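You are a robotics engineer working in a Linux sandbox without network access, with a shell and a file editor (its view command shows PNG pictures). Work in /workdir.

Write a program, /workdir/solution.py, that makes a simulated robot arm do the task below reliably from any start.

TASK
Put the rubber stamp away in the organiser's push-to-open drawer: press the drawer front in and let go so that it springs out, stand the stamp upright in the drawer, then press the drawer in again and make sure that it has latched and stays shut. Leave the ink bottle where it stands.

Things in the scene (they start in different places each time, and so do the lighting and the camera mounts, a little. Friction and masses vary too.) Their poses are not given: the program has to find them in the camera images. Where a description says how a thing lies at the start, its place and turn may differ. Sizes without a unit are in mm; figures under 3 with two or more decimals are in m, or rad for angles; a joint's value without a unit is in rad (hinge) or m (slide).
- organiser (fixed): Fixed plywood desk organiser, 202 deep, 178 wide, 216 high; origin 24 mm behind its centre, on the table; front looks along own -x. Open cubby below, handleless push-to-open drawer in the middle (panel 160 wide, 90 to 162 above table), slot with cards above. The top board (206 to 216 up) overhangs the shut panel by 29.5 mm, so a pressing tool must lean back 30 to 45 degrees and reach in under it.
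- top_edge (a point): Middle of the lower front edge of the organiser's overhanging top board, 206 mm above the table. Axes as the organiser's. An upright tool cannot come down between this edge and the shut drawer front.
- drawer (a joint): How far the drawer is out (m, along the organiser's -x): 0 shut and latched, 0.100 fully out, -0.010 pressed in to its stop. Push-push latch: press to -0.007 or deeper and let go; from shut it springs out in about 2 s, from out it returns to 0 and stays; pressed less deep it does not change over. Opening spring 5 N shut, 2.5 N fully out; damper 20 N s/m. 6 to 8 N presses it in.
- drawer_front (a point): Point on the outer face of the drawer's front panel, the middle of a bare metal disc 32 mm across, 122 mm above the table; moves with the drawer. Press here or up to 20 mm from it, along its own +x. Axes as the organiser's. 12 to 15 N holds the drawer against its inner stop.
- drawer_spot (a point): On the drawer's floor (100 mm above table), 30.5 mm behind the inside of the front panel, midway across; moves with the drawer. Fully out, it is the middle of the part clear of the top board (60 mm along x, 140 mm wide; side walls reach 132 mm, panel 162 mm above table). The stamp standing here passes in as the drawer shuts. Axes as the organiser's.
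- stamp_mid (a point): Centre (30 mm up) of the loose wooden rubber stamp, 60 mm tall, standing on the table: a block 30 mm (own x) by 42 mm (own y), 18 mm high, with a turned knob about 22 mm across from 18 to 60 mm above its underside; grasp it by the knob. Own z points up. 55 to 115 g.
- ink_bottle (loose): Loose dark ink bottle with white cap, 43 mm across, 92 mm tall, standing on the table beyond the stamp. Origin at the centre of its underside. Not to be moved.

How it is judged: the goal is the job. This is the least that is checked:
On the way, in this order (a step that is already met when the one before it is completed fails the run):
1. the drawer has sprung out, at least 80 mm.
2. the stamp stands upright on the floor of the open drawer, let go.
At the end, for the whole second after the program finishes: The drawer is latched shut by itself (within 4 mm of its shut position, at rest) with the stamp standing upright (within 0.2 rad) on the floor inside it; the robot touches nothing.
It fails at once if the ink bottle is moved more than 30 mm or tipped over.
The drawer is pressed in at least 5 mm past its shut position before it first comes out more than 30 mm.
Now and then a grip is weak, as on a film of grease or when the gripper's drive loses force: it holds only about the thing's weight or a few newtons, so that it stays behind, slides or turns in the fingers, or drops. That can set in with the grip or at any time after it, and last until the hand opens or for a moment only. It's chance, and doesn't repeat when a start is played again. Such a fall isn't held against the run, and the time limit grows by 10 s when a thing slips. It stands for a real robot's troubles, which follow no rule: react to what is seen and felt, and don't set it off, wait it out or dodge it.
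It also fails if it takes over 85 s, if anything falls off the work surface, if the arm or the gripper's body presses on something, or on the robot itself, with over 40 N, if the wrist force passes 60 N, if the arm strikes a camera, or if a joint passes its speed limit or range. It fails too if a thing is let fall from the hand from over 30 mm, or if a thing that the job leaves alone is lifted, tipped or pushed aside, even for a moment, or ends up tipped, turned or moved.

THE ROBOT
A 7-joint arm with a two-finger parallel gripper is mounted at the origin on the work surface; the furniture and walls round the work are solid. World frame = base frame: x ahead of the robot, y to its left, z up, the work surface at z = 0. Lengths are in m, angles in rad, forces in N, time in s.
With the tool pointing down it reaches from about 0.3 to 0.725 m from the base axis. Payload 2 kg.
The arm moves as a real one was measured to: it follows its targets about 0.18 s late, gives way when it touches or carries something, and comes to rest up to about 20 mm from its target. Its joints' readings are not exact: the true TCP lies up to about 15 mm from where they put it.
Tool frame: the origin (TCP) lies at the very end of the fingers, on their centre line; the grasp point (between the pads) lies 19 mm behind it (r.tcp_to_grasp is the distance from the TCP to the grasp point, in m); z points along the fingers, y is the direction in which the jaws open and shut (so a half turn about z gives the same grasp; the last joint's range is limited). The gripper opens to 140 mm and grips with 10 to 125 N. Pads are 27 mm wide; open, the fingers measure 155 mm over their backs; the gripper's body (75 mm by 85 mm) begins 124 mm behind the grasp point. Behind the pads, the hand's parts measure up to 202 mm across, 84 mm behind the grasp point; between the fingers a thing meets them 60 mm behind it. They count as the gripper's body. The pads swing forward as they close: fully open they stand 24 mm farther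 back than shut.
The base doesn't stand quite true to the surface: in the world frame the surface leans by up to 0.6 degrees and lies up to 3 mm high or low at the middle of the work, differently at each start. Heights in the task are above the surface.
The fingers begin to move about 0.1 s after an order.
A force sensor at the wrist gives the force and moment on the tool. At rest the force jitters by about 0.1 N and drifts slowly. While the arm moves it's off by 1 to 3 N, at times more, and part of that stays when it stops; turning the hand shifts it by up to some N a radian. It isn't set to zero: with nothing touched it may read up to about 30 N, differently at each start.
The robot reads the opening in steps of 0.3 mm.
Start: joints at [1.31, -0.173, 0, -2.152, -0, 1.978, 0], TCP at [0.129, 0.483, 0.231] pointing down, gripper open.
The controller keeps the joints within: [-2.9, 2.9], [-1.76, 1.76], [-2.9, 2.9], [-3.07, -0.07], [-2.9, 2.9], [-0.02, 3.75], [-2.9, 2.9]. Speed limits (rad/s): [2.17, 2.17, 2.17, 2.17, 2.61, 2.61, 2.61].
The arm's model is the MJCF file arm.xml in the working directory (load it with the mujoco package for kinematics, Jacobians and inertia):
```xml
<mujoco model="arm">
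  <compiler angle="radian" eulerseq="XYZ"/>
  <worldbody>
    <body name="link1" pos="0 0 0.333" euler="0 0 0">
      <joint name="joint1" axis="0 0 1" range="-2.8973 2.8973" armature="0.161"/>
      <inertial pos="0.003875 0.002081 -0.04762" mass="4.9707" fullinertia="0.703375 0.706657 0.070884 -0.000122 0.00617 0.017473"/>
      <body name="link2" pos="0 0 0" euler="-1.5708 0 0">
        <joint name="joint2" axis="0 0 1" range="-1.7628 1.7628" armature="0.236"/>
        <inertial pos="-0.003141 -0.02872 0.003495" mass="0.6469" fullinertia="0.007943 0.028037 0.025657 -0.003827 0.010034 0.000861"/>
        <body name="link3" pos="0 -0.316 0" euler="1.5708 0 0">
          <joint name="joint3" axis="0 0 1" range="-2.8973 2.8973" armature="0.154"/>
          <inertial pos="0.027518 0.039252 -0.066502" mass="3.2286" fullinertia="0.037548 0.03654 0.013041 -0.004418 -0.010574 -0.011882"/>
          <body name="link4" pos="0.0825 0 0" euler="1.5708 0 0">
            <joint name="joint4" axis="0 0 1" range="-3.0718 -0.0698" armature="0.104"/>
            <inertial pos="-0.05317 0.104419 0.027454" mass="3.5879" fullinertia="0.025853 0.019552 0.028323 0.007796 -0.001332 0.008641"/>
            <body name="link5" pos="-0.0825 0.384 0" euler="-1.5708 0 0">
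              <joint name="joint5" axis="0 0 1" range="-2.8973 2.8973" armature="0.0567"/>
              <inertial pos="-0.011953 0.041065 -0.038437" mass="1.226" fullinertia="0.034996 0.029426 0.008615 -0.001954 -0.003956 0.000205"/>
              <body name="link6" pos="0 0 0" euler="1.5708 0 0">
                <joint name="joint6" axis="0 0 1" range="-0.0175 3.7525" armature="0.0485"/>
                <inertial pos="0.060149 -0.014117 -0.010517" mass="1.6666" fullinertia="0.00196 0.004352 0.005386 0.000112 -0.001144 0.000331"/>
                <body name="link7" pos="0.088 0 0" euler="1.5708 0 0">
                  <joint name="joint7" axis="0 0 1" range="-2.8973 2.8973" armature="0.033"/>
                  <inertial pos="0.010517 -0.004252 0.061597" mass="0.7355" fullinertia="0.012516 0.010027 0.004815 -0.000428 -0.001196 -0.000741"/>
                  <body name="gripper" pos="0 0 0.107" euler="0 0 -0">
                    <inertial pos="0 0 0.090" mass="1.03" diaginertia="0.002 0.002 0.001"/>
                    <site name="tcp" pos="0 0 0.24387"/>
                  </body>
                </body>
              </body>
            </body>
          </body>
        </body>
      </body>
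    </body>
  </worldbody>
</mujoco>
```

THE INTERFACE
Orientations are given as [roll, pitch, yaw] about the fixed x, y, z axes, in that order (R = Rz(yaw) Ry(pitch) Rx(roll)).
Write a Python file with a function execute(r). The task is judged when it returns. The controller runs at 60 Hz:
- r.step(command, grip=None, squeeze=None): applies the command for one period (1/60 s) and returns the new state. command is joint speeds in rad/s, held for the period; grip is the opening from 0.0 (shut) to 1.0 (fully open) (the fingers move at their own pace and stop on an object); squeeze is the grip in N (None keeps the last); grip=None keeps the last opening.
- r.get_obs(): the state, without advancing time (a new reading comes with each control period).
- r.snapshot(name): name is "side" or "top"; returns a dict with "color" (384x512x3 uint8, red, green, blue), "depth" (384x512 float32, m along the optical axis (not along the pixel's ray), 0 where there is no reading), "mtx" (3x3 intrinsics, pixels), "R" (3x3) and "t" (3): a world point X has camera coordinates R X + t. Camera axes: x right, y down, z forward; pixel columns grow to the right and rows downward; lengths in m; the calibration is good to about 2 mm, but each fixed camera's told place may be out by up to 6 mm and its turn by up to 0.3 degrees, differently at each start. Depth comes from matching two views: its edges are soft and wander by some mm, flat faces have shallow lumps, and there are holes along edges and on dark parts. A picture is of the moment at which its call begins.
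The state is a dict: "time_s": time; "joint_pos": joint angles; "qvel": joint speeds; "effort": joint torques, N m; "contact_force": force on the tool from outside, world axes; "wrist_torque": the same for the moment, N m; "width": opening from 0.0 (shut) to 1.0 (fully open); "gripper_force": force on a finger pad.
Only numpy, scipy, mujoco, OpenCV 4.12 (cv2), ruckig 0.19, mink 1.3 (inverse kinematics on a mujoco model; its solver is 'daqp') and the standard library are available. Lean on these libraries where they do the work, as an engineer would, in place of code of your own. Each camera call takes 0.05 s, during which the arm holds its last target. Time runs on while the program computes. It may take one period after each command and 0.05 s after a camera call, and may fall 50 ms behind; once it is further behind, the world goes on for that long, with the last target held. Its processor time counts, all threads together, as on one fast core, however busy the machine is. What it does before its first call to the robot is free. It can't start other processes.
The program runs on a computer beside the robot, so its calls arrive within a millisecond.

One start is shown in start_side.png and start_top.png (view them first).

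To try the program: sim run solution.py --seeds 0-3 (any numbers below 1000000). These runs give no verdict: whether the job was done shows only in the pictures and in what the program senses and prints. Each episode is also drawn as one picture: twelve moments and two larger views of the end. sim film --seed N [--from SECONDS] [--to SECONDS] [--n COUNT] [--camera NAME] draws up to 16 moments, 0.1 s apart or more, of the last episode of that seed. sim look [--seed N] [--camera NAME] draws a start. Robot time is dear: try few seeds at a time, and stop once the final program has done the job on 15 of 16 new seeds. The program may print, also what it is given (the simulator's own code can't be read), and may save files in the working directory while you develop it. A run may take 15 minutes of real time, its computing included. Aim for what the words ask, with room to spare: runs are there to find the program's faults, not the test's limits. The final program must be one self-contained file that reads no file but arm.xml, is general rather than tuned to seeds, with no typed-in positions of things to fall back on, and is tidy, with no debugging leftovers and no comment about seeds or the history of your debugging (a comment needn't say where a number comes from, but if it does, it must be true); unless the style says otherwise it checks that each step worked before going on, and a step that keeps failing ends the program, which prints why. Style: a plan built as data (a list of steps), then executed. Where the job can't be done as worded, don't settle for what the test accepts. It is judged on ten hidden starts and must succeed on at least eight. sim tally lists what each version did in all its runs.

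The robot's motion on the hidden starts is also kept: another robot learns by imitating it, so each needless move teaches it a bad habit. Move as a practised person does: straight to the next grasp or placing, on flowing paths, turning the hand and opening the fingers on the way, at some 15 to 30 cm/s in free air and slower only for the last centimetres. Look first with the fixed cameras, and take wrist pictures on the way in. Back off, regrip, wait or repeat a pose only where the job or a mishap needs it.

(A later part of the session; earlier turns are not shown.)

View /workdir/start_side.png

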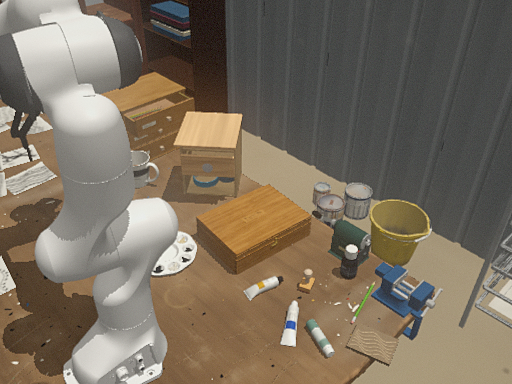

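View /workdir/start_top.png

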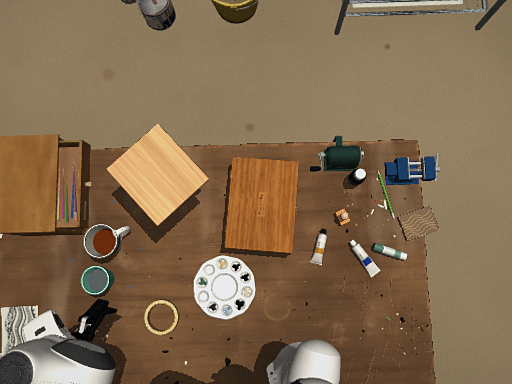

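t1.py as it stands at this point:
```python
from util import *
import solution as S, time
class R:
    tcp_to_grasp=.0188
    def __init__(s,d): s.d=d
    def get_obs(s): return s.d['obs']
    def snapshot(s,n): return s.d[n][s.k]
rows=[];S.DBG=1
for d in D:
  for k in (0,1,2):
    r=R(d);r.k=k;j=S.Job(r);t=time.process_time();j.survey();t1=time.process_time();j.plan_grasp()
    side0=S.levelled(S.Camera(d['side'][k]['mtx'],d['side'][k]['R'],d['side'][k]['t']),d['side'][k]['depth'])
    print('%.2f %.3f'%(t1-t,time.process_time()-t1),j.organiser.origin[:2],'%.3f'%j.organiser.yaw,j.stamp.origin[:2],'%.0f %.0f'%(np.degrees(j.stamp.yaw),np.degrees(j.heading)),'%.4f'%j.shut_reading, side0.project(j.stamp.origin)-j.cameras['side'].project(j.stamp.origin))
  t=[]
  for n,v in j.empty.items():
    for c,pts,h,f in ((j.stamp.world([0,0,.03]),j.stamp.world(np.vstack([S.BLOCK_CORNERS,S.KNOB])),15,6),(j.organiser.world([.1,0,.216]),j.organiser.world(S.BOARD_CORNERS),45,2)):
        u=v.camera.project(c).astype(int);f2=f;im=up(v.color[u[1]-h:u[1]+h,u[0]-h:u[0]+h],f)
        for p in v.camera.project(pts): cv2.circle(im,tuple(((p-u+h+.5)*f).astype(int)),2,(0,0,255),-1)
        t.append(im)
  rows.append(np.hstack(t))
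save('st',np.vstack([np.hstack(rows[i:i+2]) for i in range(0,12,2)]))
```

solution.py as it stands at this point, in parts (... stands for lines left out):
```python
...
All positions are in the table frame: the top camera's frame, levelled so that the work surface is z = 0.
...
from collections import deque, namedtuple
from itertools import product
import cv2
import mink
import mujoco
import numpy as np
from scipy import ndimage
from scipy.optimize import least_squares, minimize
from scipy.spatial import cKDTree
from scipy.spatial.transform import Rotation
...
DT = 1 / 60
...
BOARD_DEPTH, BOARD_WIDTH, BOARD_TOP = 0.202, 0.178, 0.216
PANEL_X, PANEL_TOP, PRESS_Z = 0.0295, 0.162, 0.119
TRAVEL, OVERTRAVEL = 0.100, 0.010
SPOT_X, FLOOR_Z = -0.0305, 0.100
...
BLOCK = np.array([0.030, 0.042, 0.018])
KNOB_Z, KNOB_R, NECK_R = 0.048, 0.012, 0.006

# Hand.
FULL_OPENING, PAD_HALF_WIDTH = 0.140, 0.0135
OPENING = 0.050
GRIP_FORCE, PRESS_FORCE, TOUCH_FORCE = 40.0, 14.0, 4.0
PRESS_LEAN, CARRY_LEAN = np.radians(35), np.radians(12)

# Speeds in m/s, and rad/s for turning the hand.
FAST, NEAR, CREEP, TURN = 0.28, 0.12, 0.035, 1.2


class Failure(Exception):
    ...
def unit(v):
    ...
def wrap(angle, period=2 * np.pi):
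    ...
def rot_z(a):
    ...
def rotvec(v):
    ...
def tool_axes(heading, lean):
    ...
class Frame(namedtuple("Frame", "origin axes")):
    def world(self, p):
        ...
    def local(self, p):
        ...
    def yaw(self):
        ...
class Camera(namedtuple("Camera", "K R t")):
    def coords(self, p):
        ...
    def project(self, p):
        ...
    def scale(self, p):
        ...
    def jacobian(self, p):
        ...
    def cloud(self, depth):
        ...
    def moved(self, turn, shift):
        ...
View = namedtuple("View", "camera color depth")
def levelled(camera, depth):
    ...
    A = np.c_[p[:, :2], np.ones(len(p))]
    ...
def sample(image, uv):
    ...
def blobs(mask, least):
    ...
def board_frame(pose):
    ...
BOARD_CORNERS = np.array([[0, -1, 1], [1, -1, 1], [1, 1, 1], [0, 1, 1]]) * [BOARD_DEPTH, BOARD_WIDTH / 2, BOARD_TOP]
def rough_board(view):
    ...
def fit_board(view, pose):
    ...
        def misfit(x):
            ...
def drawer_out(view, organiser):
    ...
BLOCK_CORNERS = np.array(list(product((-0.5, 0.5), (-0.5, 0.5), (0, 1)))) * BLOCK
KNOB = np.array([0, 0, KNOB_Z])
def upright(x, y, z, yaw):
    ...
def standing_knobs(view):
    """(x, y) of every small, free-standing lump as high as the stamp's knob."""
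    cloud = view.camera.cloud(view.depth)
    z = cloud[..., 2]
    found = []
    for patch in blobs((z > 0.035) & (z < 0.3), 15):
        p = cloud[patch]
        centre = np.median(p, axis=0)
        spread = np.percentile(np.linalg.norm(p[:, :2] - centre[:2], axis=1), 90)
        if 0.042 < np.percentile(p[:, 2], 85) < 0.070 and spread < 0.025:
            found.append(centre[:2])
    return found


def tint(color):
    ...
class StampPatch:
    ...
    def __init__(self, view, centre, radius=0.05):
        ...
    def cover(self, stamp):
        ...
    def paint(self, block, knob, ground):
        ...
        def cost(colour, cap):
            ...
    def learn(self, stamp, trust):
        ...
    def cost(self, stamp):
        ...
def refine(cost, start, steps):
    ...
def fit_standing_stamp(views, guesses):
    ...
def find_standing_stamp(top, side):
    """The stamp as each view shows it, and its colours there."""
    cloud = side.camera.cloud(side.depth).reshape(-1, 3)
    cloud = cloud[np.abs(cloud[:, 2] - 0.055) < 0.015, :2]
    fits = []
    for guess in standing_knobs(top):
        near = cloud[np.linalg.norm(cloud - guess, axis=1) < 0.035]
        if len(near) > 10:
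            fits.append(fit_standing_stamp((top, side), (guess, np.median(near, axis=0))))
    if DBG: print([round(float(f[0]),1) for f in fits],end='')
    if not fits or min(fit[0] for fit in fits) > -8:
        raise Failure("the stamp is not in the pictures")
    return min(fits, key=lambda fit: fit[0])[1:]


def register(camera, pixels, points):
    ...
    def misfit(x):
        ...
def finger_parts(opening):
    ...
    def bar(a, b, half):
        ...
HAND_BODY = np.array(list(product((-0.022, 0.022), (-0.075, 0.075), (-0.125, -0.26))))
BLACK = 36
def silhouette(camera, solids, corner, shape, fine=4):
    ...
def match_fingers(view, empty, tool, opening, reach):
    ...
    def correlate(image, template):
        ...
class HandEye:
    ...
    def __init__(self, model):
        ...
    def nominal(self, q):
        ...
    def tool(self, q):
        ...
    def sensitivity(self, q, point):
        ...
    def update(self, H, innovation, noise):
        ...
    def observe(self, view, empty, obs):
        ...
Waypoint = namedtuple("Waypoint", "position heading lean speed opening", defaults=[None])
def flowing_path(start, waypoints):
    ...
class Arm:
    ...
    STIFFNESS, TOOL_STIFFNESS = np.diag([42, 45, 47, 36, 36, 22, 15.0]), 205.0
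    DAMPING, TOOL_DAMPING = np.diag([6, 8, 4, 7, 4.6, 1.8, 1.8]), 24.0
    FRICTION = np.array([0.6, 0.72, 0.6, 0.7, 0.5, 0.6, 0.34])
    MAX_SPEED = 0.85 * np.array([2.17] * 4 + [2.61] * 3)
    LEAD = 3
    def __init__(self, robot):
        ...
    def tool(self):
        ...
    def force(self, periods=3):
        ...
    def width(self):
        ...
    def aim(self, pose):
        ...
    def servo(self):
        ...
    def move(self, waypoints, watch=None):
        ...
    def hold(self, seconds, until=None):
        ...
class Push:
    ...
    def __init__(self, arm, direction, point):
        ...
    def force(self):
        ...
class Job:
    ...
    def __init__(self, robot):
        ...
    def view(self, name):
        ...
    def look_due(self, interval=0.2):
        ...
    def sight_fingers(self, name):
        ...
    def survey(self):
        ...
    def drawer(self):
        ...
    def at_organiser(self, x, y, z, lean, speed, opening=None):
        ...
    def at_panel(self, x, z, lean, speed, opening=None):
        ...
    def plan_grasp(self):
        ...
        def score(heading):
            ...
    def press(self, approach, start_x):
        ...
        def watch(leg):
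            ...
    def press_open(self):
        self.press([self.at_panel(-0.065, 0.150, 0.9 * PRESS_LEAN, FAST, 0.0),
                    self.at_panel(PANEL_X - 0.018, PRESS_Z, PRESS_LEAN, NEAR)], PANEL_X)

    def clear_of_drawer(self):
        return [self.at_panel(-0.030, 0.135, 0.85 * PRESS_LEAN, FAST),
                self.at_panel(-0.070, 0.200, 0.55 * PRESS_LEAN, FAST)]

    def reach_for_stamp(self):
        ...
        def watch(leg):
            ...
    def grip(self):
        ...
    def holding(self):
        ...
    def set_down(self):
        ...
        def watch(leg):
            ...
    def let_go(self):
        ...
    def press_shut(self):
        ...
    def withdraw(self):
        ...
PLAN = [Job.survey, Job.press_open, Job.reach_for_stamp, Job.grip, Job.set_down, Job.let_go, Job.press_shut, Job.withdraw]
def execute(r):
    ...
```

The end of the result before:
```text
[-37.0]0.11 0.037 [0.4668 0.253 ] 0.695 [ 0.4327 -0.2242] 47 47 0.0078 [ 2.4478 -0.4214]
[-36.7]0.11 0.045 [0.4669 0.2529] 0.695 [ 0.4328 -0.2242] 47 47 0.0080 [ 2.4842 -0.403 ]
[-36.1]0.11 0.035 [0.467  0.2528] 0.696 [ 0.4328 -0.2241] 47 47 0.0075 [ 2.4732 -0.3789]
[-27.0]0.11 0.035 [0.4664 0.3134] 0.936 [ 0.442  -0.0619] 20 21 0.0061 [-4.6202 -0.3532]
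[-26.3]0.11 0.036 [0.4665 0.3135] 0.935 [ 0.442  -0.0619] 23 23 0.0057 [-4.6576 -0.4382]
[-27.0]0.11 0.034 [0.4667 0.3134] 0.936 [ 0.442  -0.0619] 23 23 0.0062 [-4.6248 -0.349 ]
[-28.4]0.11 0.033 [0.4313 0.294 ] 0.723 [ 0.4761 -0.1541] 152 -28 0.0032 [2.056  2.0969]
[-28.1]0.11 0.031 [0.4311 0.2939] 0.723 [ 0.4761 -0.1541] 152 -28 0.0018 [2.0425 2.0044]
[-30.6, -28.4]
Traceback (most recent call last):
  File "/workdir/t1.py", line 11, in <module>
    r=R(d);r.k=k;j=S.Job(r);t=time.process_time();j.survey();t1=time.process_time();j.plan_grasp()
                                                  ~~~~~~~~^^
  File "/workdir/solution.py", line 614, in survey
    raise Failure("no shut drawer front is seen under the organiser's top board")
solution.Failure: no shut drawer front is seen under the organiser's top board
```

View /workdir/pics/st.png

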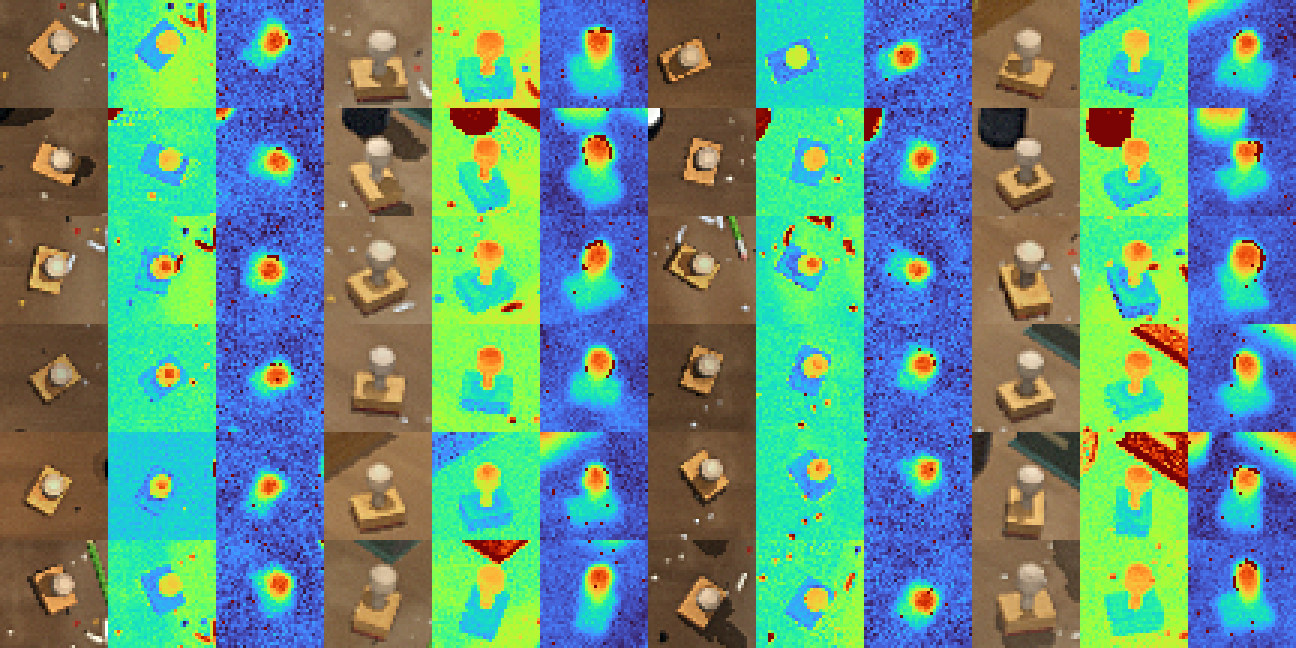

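```bash
cd /workdir; python - <<'E'
s=open('solution.py').read()
s=s.replace('''    """(x, y) of every small, free-standing lump as high as the stamp's knob."""''','''    """(x, y) of every small, free-standing, warm-coloured lump as high as the stamp's knob."""''')
s=s.replace('''        if 0.042 < np.percentile(p[:, 2], 85) < 0.070 and spread < 0.025:
''','''        red, _, blue = np.median(view.color[patch], axis=0)
        if 0.042 < np.percentile(p[:, 2], 85) < 0.070 and spread < 0.025 and red > max(70, 1.08 * blue):
''')
s=s.replace('''    if DBG: print([round(float(f[0]),1) for f in fits],end='')
''','''    fits = [fit for fit in fits if all(block[0] < knob[0] - 0.1 < 0.9 for block, knob in fit[2])]
    if DBG: print([round(float(f[0]),1) for f in fits],end='')
''')
open('solution.py','w').write(s)
E
export OMP_NUM_THREADS=1 OPENBLAS_NUM_THREADS=1; rm pics/st.png; python t1.py
```

View /workdir/pics/st.png

```text
[-37.0]0.10 0.035 [0.4668 0.253 ] 0.695 [ 0.4327 -0.2242] 47 47 0.0078 [ 2.4478 -0.4214]
[-36.7]0.10 0.036 [0.4669 0.2529] 0.695 [ 0.4328 -0.2242] 47 47 0.0080 [ 2.4842 -0.403 ]
[-36.1]0.10 0.029 [0.467  0.2528] 0.696 [ 0.4328 -0.2241] 47 47 0.0075 [ 2.4732 -0.3789]
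[-27.0]0.10 0.030 [0.4664 0.3134] 0.936 [ 0.442  -0.0619] 20 21 0.0061 [-4.6202 -0.3532]
[-26.3]0.10 0.031 [0.4665 0.3135] 0.935 [ 0.442  -0.0619] 23 23 0.0057 [-4.6576 -0.4382]
[-27.0]0.10 0.030 [0.4667 0.3134] 0.936 [ 0.442  -0.0619] 23 23 0.0062 [-4.6248 -0.349 ]
[-28.4]0.10 0.028 [0.4313 0.294 ] 0.723 [ 0.4761 -0.1541] 152 -28 0.0032 [2.056  2.0969]
[-28.1]0.10 0.029 [0.4311 0.2939] 0.723 [ 0.4761 -0.1541] 152 -28 0.0018 [2.0425 2.0044]
[-28.4]0.10 0.029 [0.4312 0.2941] 0.722 [ 0.4761 -0.154 ] 152 -28 0.0028 [2.0446 2.0325]
[-27.4]0.10 0.030 [0.4736 0.2884] 0.875 [ 0.4566 -0.1221] 75 75 0.0085 [0.6805 1.4033]
[-27.5]0.10 0.030 [0.4734 0.2886] 0.875 [ 0.4565 -0.1222] 75 75 0.0080 [0.6302 1.4626]
[-27.3]0.10 0.028 [0.4736 0.2884] 0.874 [ 0.4565 -0.1221] 75 75 0.0070 [0.5998 1.397 ]
[-24.0]0.10 0.027 [0.4087 0.298 ] 0.741 [ 0.424  -0.2023] 73 73 0.0038 [-1.809   1.3199]
[-23.4]0.10 0.030 [0.4083 0.2984] 0.739 [ 0.4239 -0.2023] 73 73 0.0051 [-1.8317  1.3236]
[-23.9]0.10 0.028 [0.4083 0.2984] 0.738 [ 0.424  -0.2022] 73 73 0.0037 [-1.814   1.2994]
[-16.7]0.10 0.027 [0.4625 0.2615] 0.773 [ 0.403  -0.2363] 144 -35 0.0017 [-0.0483  0.249 ]
[-17.3]0.11 0.028 [0.4621 0.261 ] 0.782 [ 0.4032 -0.2365] 144 -36 0.0007 [0.115 0.179]
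[-17.5]0.11 0.027 [0.4618 0.2624] 0.764 [ 0.4031 -0.2365] 144 -36 0.0036 [0.071  0.4264]
[-22.8]0.10 0.031 [0.4074 0.2694] 0.793 [ 0.4447 -0.1163] 36 36 0.0078 [0.7435 1.7685]
[-22.8]0.10 0.032 [0.4076 0.2691] 0.795 [ 0.4447 -0.1163] 36 36 0.0062 [0.7911 1.734 ]
[-23.1]0.11 0.032 [0.4074 0.2691] 0.796 [ 0.4447 -0.1164] 36 36 0.0058 [0.7611 1.7215]
[-25.8]0.10 0.030 [0.4725 0.25  ] 0.856 [ 0.4968 -0.1534] 68 68 0.0099 [3.3106 0.1502]
[-25.3]0.10 0.031 [0.4726 0.25  ] 0.856 [ 0.4969 -0.1532] 68 68 0.0114 [3.2909 0.0607]
[-26.9]0.10 0.029 [0.4726 0.2499] 0.856 [ 0.4969 -0.1533] 68 68 0.0101 [3.3404 0.0356]
[-16.6]0.10 0.031 [0.4234 0.2676] 0.895 [ 0.4862 -0.0769] 58 58 0.0021 [-2.202   0.5012]
[-16.8]0.10 0.033 [0.4236 0.2675] 0.895 [ 0.4862 -0.0766] 56 56 0.0022 [-2.3232  0.511 ]
[-16.7]0.10 0.029 [0.4235 0.2675] 0.895 [ 0.4863 -0.0765] 56 56 0.0007 [-2.3558  0.4272]
[-24.9]0.11 0.031 [0.4766 0.2805] 0.901 [ 0.5072 -0.1609] 128 -52 0.0036 [ 4.1347 -0.3376]
[-24.8]0.10 0.030 [0.4763 0.2806] 0.891 [ 0.5071 -0.1608] 128 -52 0.0049 [ 4.0654 -0.1442]
[-24.4]0.10 0.030 [0.4765 0.2807] 0.891 [ 0.5072 -0.1609] 128 -53 0.0039 [ 4.1323 -0.2136]
[-34.1]0.10 0.032 [0.4625 0.2816] 0.736 [ 0.5011 -0.211 ] 112 -68 0.0039 [1.933  0.4376]
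[-32.9]0.11 0.033 [0.4627 0.2811] 0.741 [ 0.5012 -0.2109] 112 -68 0.0035 [1.949  0.3955]
[-33.7]0.10 0.036 [0.4625 0.2816] 0.736 [ 0.5011 -0.2108] 112 -68 0.0047 [1.9499 0.488 ]
[-38.2]0.11 0.032 [0.4601 0.3014] 0.906 [ 0.4085 -0.1886] 55 54 0.0073 [-1.3175  3.3065]
[-38.2]0.11 0.037 [0.4602 0.3013] 0.907 [ 0.4085 -0.1887] 55 55 0.0067 [-1.3065  3.3571]
[-38.3]0.11 0.030 [0.4601 0.3015] 0.907 [ 0.4085 -0.1887] 55 55 0.0074 [-1.3016  3.3688]
```

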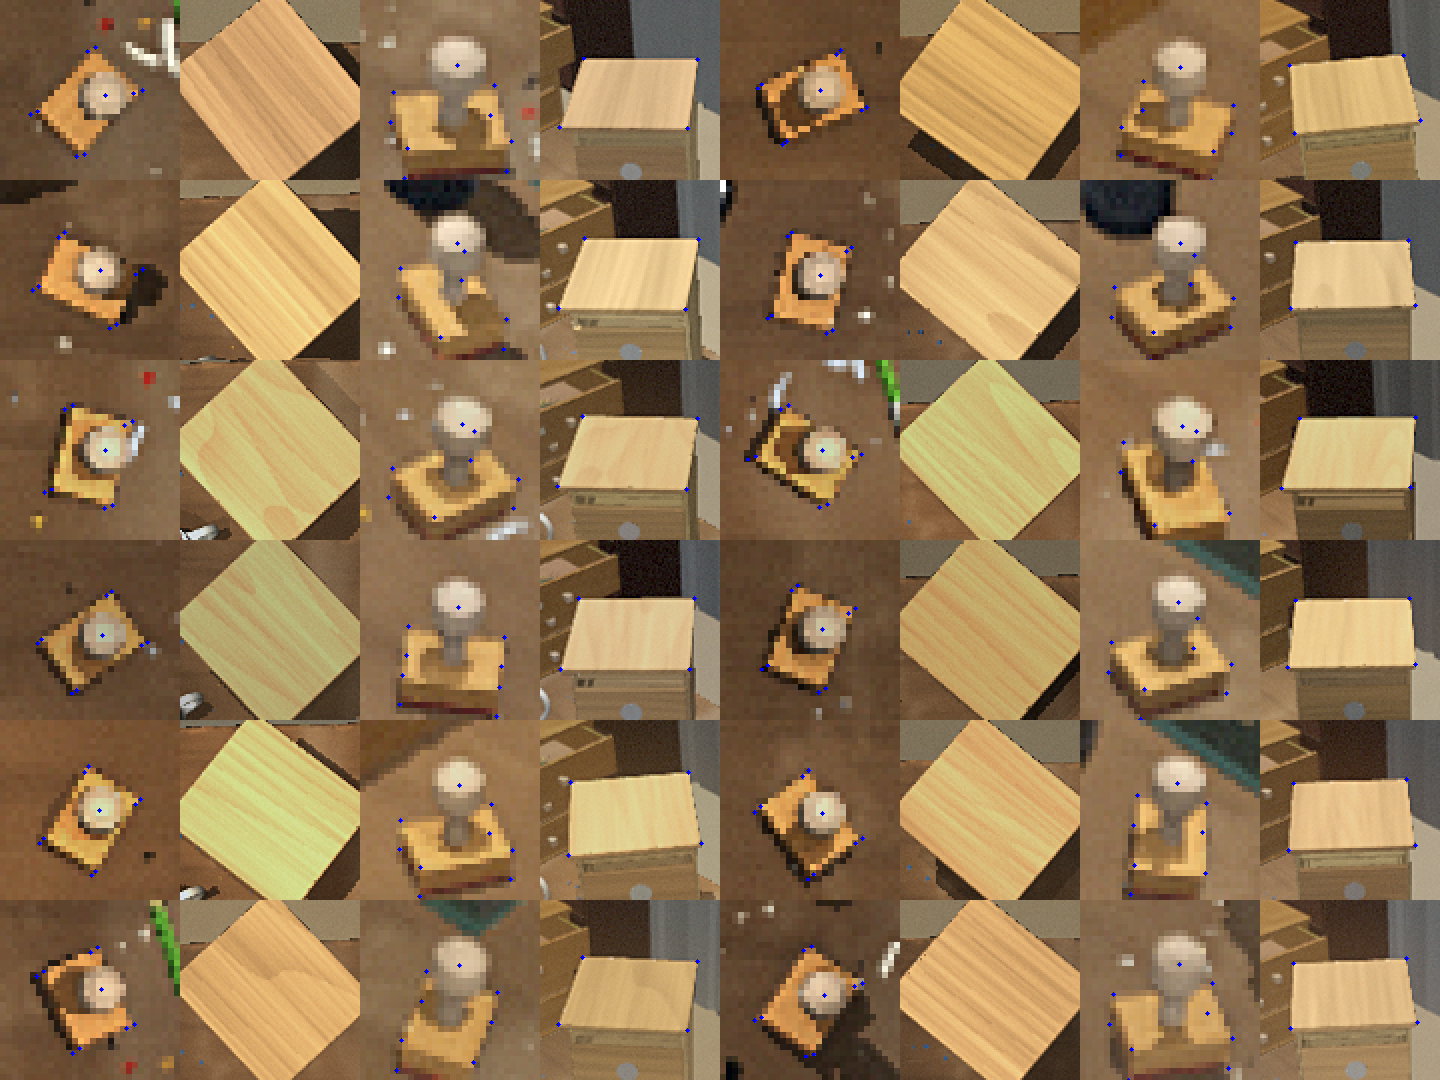

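```bash
cd /workdir; python - <<'E'
s=open('solution.py').read()
s=s.replace("np.radians(35), np.radians(12)","np.radians(33), np.radians(12)")
s=s.replace("self.at_panel(-0.065, 0.150, 0.9 * PRESS_LEAN, FAST, 0.0)","self.at_panel(-0.060, 0.150, 0.62 * PRESS_LEAN, FAST, 0.0)")
s=s.replace('''self.at_panel(PANEL_X - 0.018, PRESS_Z, PRESS_LEAN, NEAR)], PANEL_X)''','''self.at_panel(PANEL_X - 0.022, PRESS_Z, 0.93 * PRESS_LEAN, NEAR),
                    self.at_panel(PANEL_X - 0.005, PRESS_Z, PRESS_LEAN, 0.05)], PANEL_X)''')
s=s.replace("self.at_panel(-0.030, 0.135, 0.85 * PRESS_LEAN, FAST)","self.at_panel(-0.030, 0.135, 0.7 * PRESS_LEAN, FAST)").replace("0.200, 0.55 * PRESS_LEAN","0.200, CARRY_LEAN")
open('solution.py','w').write(s)
E
cat > dev.py <<'E'
import sys,pickle,time; sys.path.insert(0,'/workdir')
import numpy as np, solution as S
np.set_printoptions(precision=4,suppress=True,linewidth=160)
class W:
    def __init__(s,r): s.r=r;s.tcp_to_grasp=r.tcp_to_grasp;s.log=[];s.shots=[];s.job=None;s.m=[]
    def get_obs(s): return s.r.get_obs()
    def step(s,c,grip=None,squeeze=None):
        o=s.r.step(c,grip=grip,squeeze=squeeze);a=s.job.arm
        s.log.append(dict(o,ref=a.joints[1],cmd=c,pose=a.pose,x=a.hand_eye.x,grip=grip));return o
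    def snapshot(s,n):
        o=s.r.get_obs();x=s.r.snapshot(n);s.shots.append((n,o,x));return x
def execute(r,hook=None):
    w=W(r);init=S.Job.__init__
    def i(self,robot): w.job=self;init(self,robot)
    S.Job.__init__=i
    mf=S.match_fingers
    def m(view,empty,tool,op,reach):
        x=mf(view,empty,tool,op,reach);w.m.append((len(w.shots)-1,tuple(tool),op,reach,x));return x
    S.match_fingers=m
    if hook: hook(w)
    try: S.execute(w)
    finally:
        j=w.job;n='%06d'%(int(abs(w.shots[0][1]['contact_force'][0])*1e4));print('log',n)
        pickle.dump(dict(log=w.log,shots=w.shots,m=w.m,org=tuple(j.organiser),cams={k:tuple(v) for k,v in j.cameras.items()}),open(f'/workdir/log/{n}.pkl','wb'))
E
sim run dev.py --seeds 0
```

```text
seed 0: ran (17.66 s, 0.11 s of it while the program computed)
  peaks (forces smoothed over 0.04 s; joint_speed as a share of its limit): {'wrist_N': 27.8, 'joint_speed': 0.94}
  printed:
    survey 0.05
    press True 0.001211088249756312 [ 0.0383 -0.0011  0.1183] 19.518339909528457
    press_open 3.5
    out 0.09630250785775721
    {'fingers': 7, 'out': 0.09630250785775721} [-0.0003 -0.002  -0.0013]
    reach_for_stamp 7.0667
    grip 0.01947 38.87530469621197
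    grip 7.35
    down True [ 0.0003 -0.0004  0.0004]
    set_down 11.1167
    let_go 11.3167
    press True 0.0010802356448912503 [ 0.0384 -0.0012  0.1174] 22.141181975090024
    press_shut 14.55
    end 0.0009512553423749806
    end 0.001150289845774385
    withdraw 16.25
    log 035704
seed 0 drawn, picture: /workdir/pics/film_14_0.png
1 run
```

View /workdir/pics/film_14_0.png

```bash
cd /workdir; cat > an.py <<'E'
import sys,pickle,cv2,numpy as np,solution as S,mujoco
np.set_printoptions(precision=2,suppress=True,linewidth=170)
L=pickle.load(open(f'log/{sys.argv[1]}.pkl','rb'));log=L['log']
he=S.HandEye(mujoco.MjModel.from_xml_path('arm.xml'));org=S.Frame(*L['org'])
g=lambda k:np.array([o[k] for o in log]);T=g('time_s');Q=g('joint_pos');F=g('contact_force')
P=np.array([he.nominal(q).origin for q in Q]);Pr=np.array([he.nominal(q).origin for q in g('ref')])
Pt=[]
for o in log: he.x=o['x'];Pt.append(org.local(he.tool(o['joint_pos']).origin))
Pt=np.array(Pt)
rows=[('err mm',(P-Pr)@org.axes*1e3,20),('speed',np.linalg.norm(np.gradient(P,T,axis=0),axis=1)[:,None]-.2,.2),('F',(F-F[0])@org.axes,20),('qvel',g('qvel'),2.6),('pos',Pt,.3),('corr',(Pt-org.local(P))*1e3,25),('w gf',np.c_[g('width')*140-40,g('gripper_force')-40],40)]
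Wd=1500;H=170;im=np.full((H*len(rows),Wd,3),255,np.uint8);cols=[(0,0,220),(0,150,0),(220,0,0),(0,160,200),(200,0,200),(200,160,0),(0,0,0)]
for i,(n,y,s) in enumerate(rows):
    for t in range(int(T[-1])+1): x=int(t/T[-1]*Wd);cv2.line(im,(x,i*H),(x,i*H+H),(220,)*3);cv2.putText(im,str(t),(x,i*H+H-3),0,.35,(0,0,0))
    cv2.line(im,(0,i*H+H//2),(Wd,i*H+H//2),(200,)*3);cv2.line(im,(0,i*H),(Wd,i*H),(0,)*3);cv2.putText(im,f'{n} +-{s}',(3,i*H+14),0,.5,(0,0,0))
    for k in range(y.shape[1]): cv2.polylines(im,[np.int32(np.c_[T/T[-1]*Wd,i*H+H/2-np.clip(y[:,k]/s,-1,1)*H/2])],False,cols[k],1,cv2.LINE_AA)
cv2.imwrite('pics/plot.png',im)
print('q',Q.min(0),Q.max(0),'x',log[-1]['x']*1e3)
t=[]
for i,tool,op,reach,x in L['m']:
    n,o,s=L['shots'][i];cam=S.Camera(*L['cams'][n]);tool=S.Frame(*tool)
    print('%.2f'%o['time_s'],n,reach,None if x is None else (x[0],np.sqrt(np.diag(x[1]))))
    u=cam.project(tool.world([0,0,-.04])).astype(int);im=cv2.resize(s['color'][u[1]-30:u[1]+30,u[0]-30:u[0]+30,::-1],None,fx=4,fy=4,interpolation=0)
    for p in cam.project(tool.world(S.finger_parts(op))): cv2.polylines(im,[cv2.convexHull(np.int32((p+(0 if x is None else x[0])-u+30.5)*4))],True,(0,0,255) if x is None else (0,255,0))
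    t.append(im)
t=t[:36]
while len(t)%6: t.append(t[0]*0)
cv2.imwrite('pics/m.png',np.vstack([np.hstack(t[i:i+6]) for i in range(0,len(t),6)]))
E
python an.py 035704
```

View /workdir/pics/plot.png

View /workdir/pics/m.png

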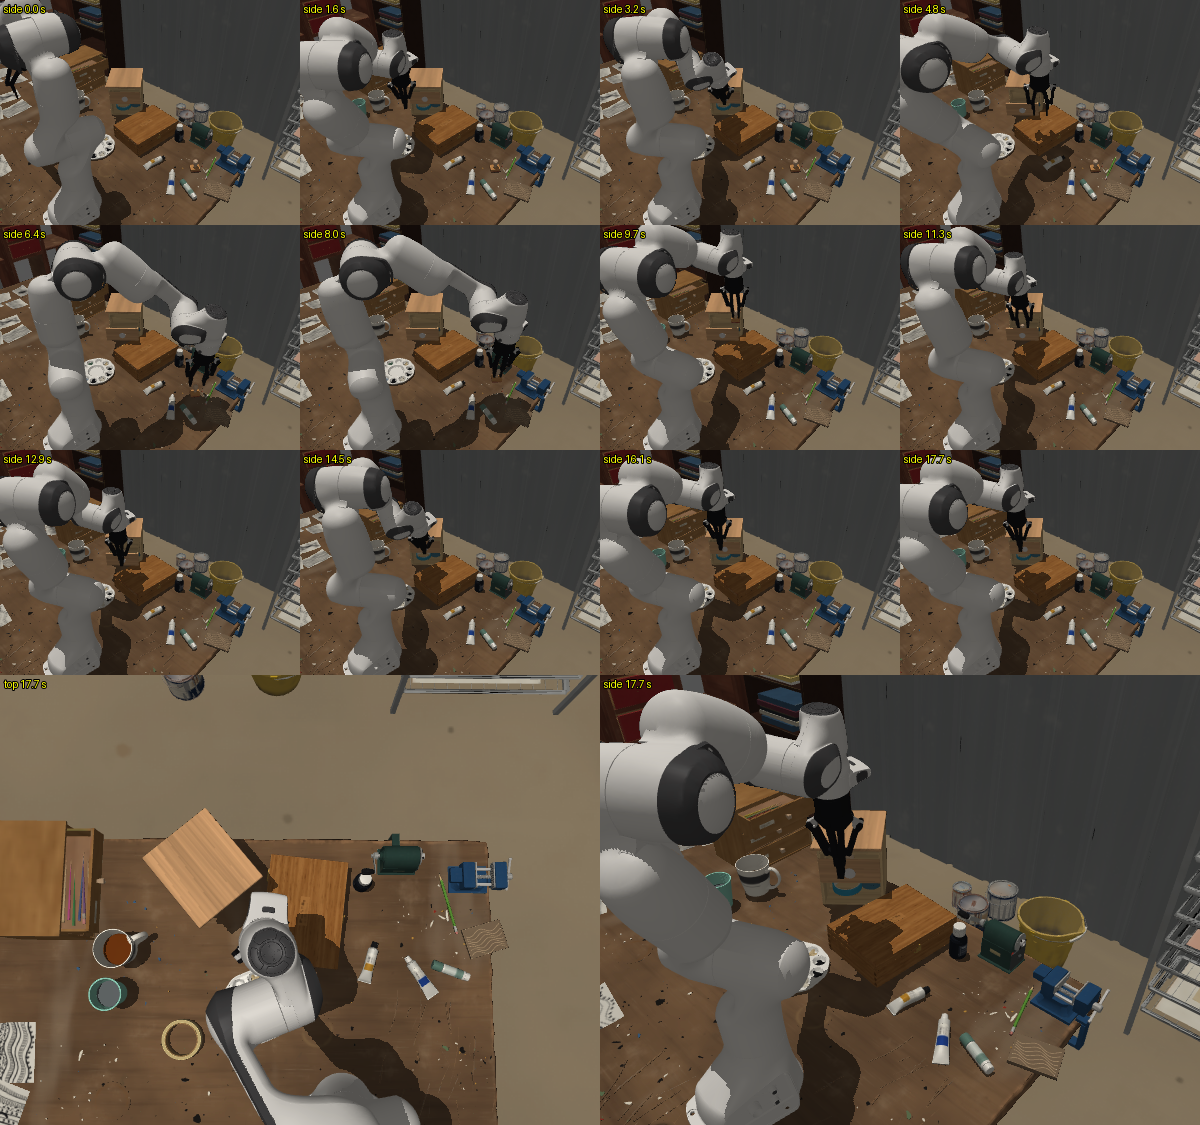

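```text
q [-0.59 -0.56 -0.02 -2.82 -0.    1.98 -1.7 ] [ 1.31  0.08  0.02 -2.15  1.11  3.1   0.  ] x [-0.96  0.61  0.98 -6.23  2.78 -6.94  0.1  -3.45 -1.41 -0.96  1.47  2.01  2.03]
1.60 side 13 (array([-0.66,  1.2 ]), array([0.52, 0.83]))
1.77 top 9 (array([-0.42,  0.51]), array([0.59, 0.93]))
1.92 side 5 (array([0.15, 0.21]), array([0.48, 0.73]))
2.08 top 4 (array([0.06, 0.45]), array([0.52, 0.69]))
2.25 side 4 (array([0.24, 0.01]), array([0.49, 0.63]))
2.42 top 4 (array([-0.1 ,  0.21]), array([0.57, 0.68]))
2.58 side 4 (array([-0.08, -0.18]), array([0.48, 0.54]))
2.75 top 4 (array([-0.37,  0.48]), array([0.66, 0.67]))
2.92 side 4 (array([-0.07, -0.11]), array([0.52, 0.55]))
5.52 side 6 (array([-1.62, -1.2 ]), array([0.51, 1.19]))
5.67 side 5 (array([-0.42, -0.33]), array([0.58, 1.18]))
5.82 side 5 (array([ 0.04, -0.6 ]), array([0.52, 1.09]))
5.97 side 5 (array([ 0.07, -0.43]), array([0.48, 0.94]))
6.12 side 4 (array([-0.08, -0.22]), array([0.48, 0.91]))
6.27 side 4 (array([-0.03,  0.06]), array([0.49, 0.94]))
6.42 side 4 (array([ 0.05, -0.05]), array([0.47, 0.85]))
12.23 side 4 (array([-0.07,  0.24]), array([0.47, 0.8 ]))
12.38 top 4 None
12.53 side 4 (array([0.05, 0.05]), array([0.46, 0.72]))
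12.70 top 4 None
12.85 side 4 (array([0.17, 0.22]), array([0.47, 0.73]))
13.00 top 4 None
13.15 side 4 (array([0.2 , 0.03]), array([0.49, 0.74]))
13.30 top 4 (array([0.05, 0.17]), array([0.56, 0.82]))
13.47 side 4 (array([0.25, 0.17]), array([0.49, 0.63]))
13.62 top 4 (array([0.27, 0.35]), array([0.52, 0.62]))
13.77 side 4 (array([0.01, 0.07]), array([0.5 , 0.57]))
```

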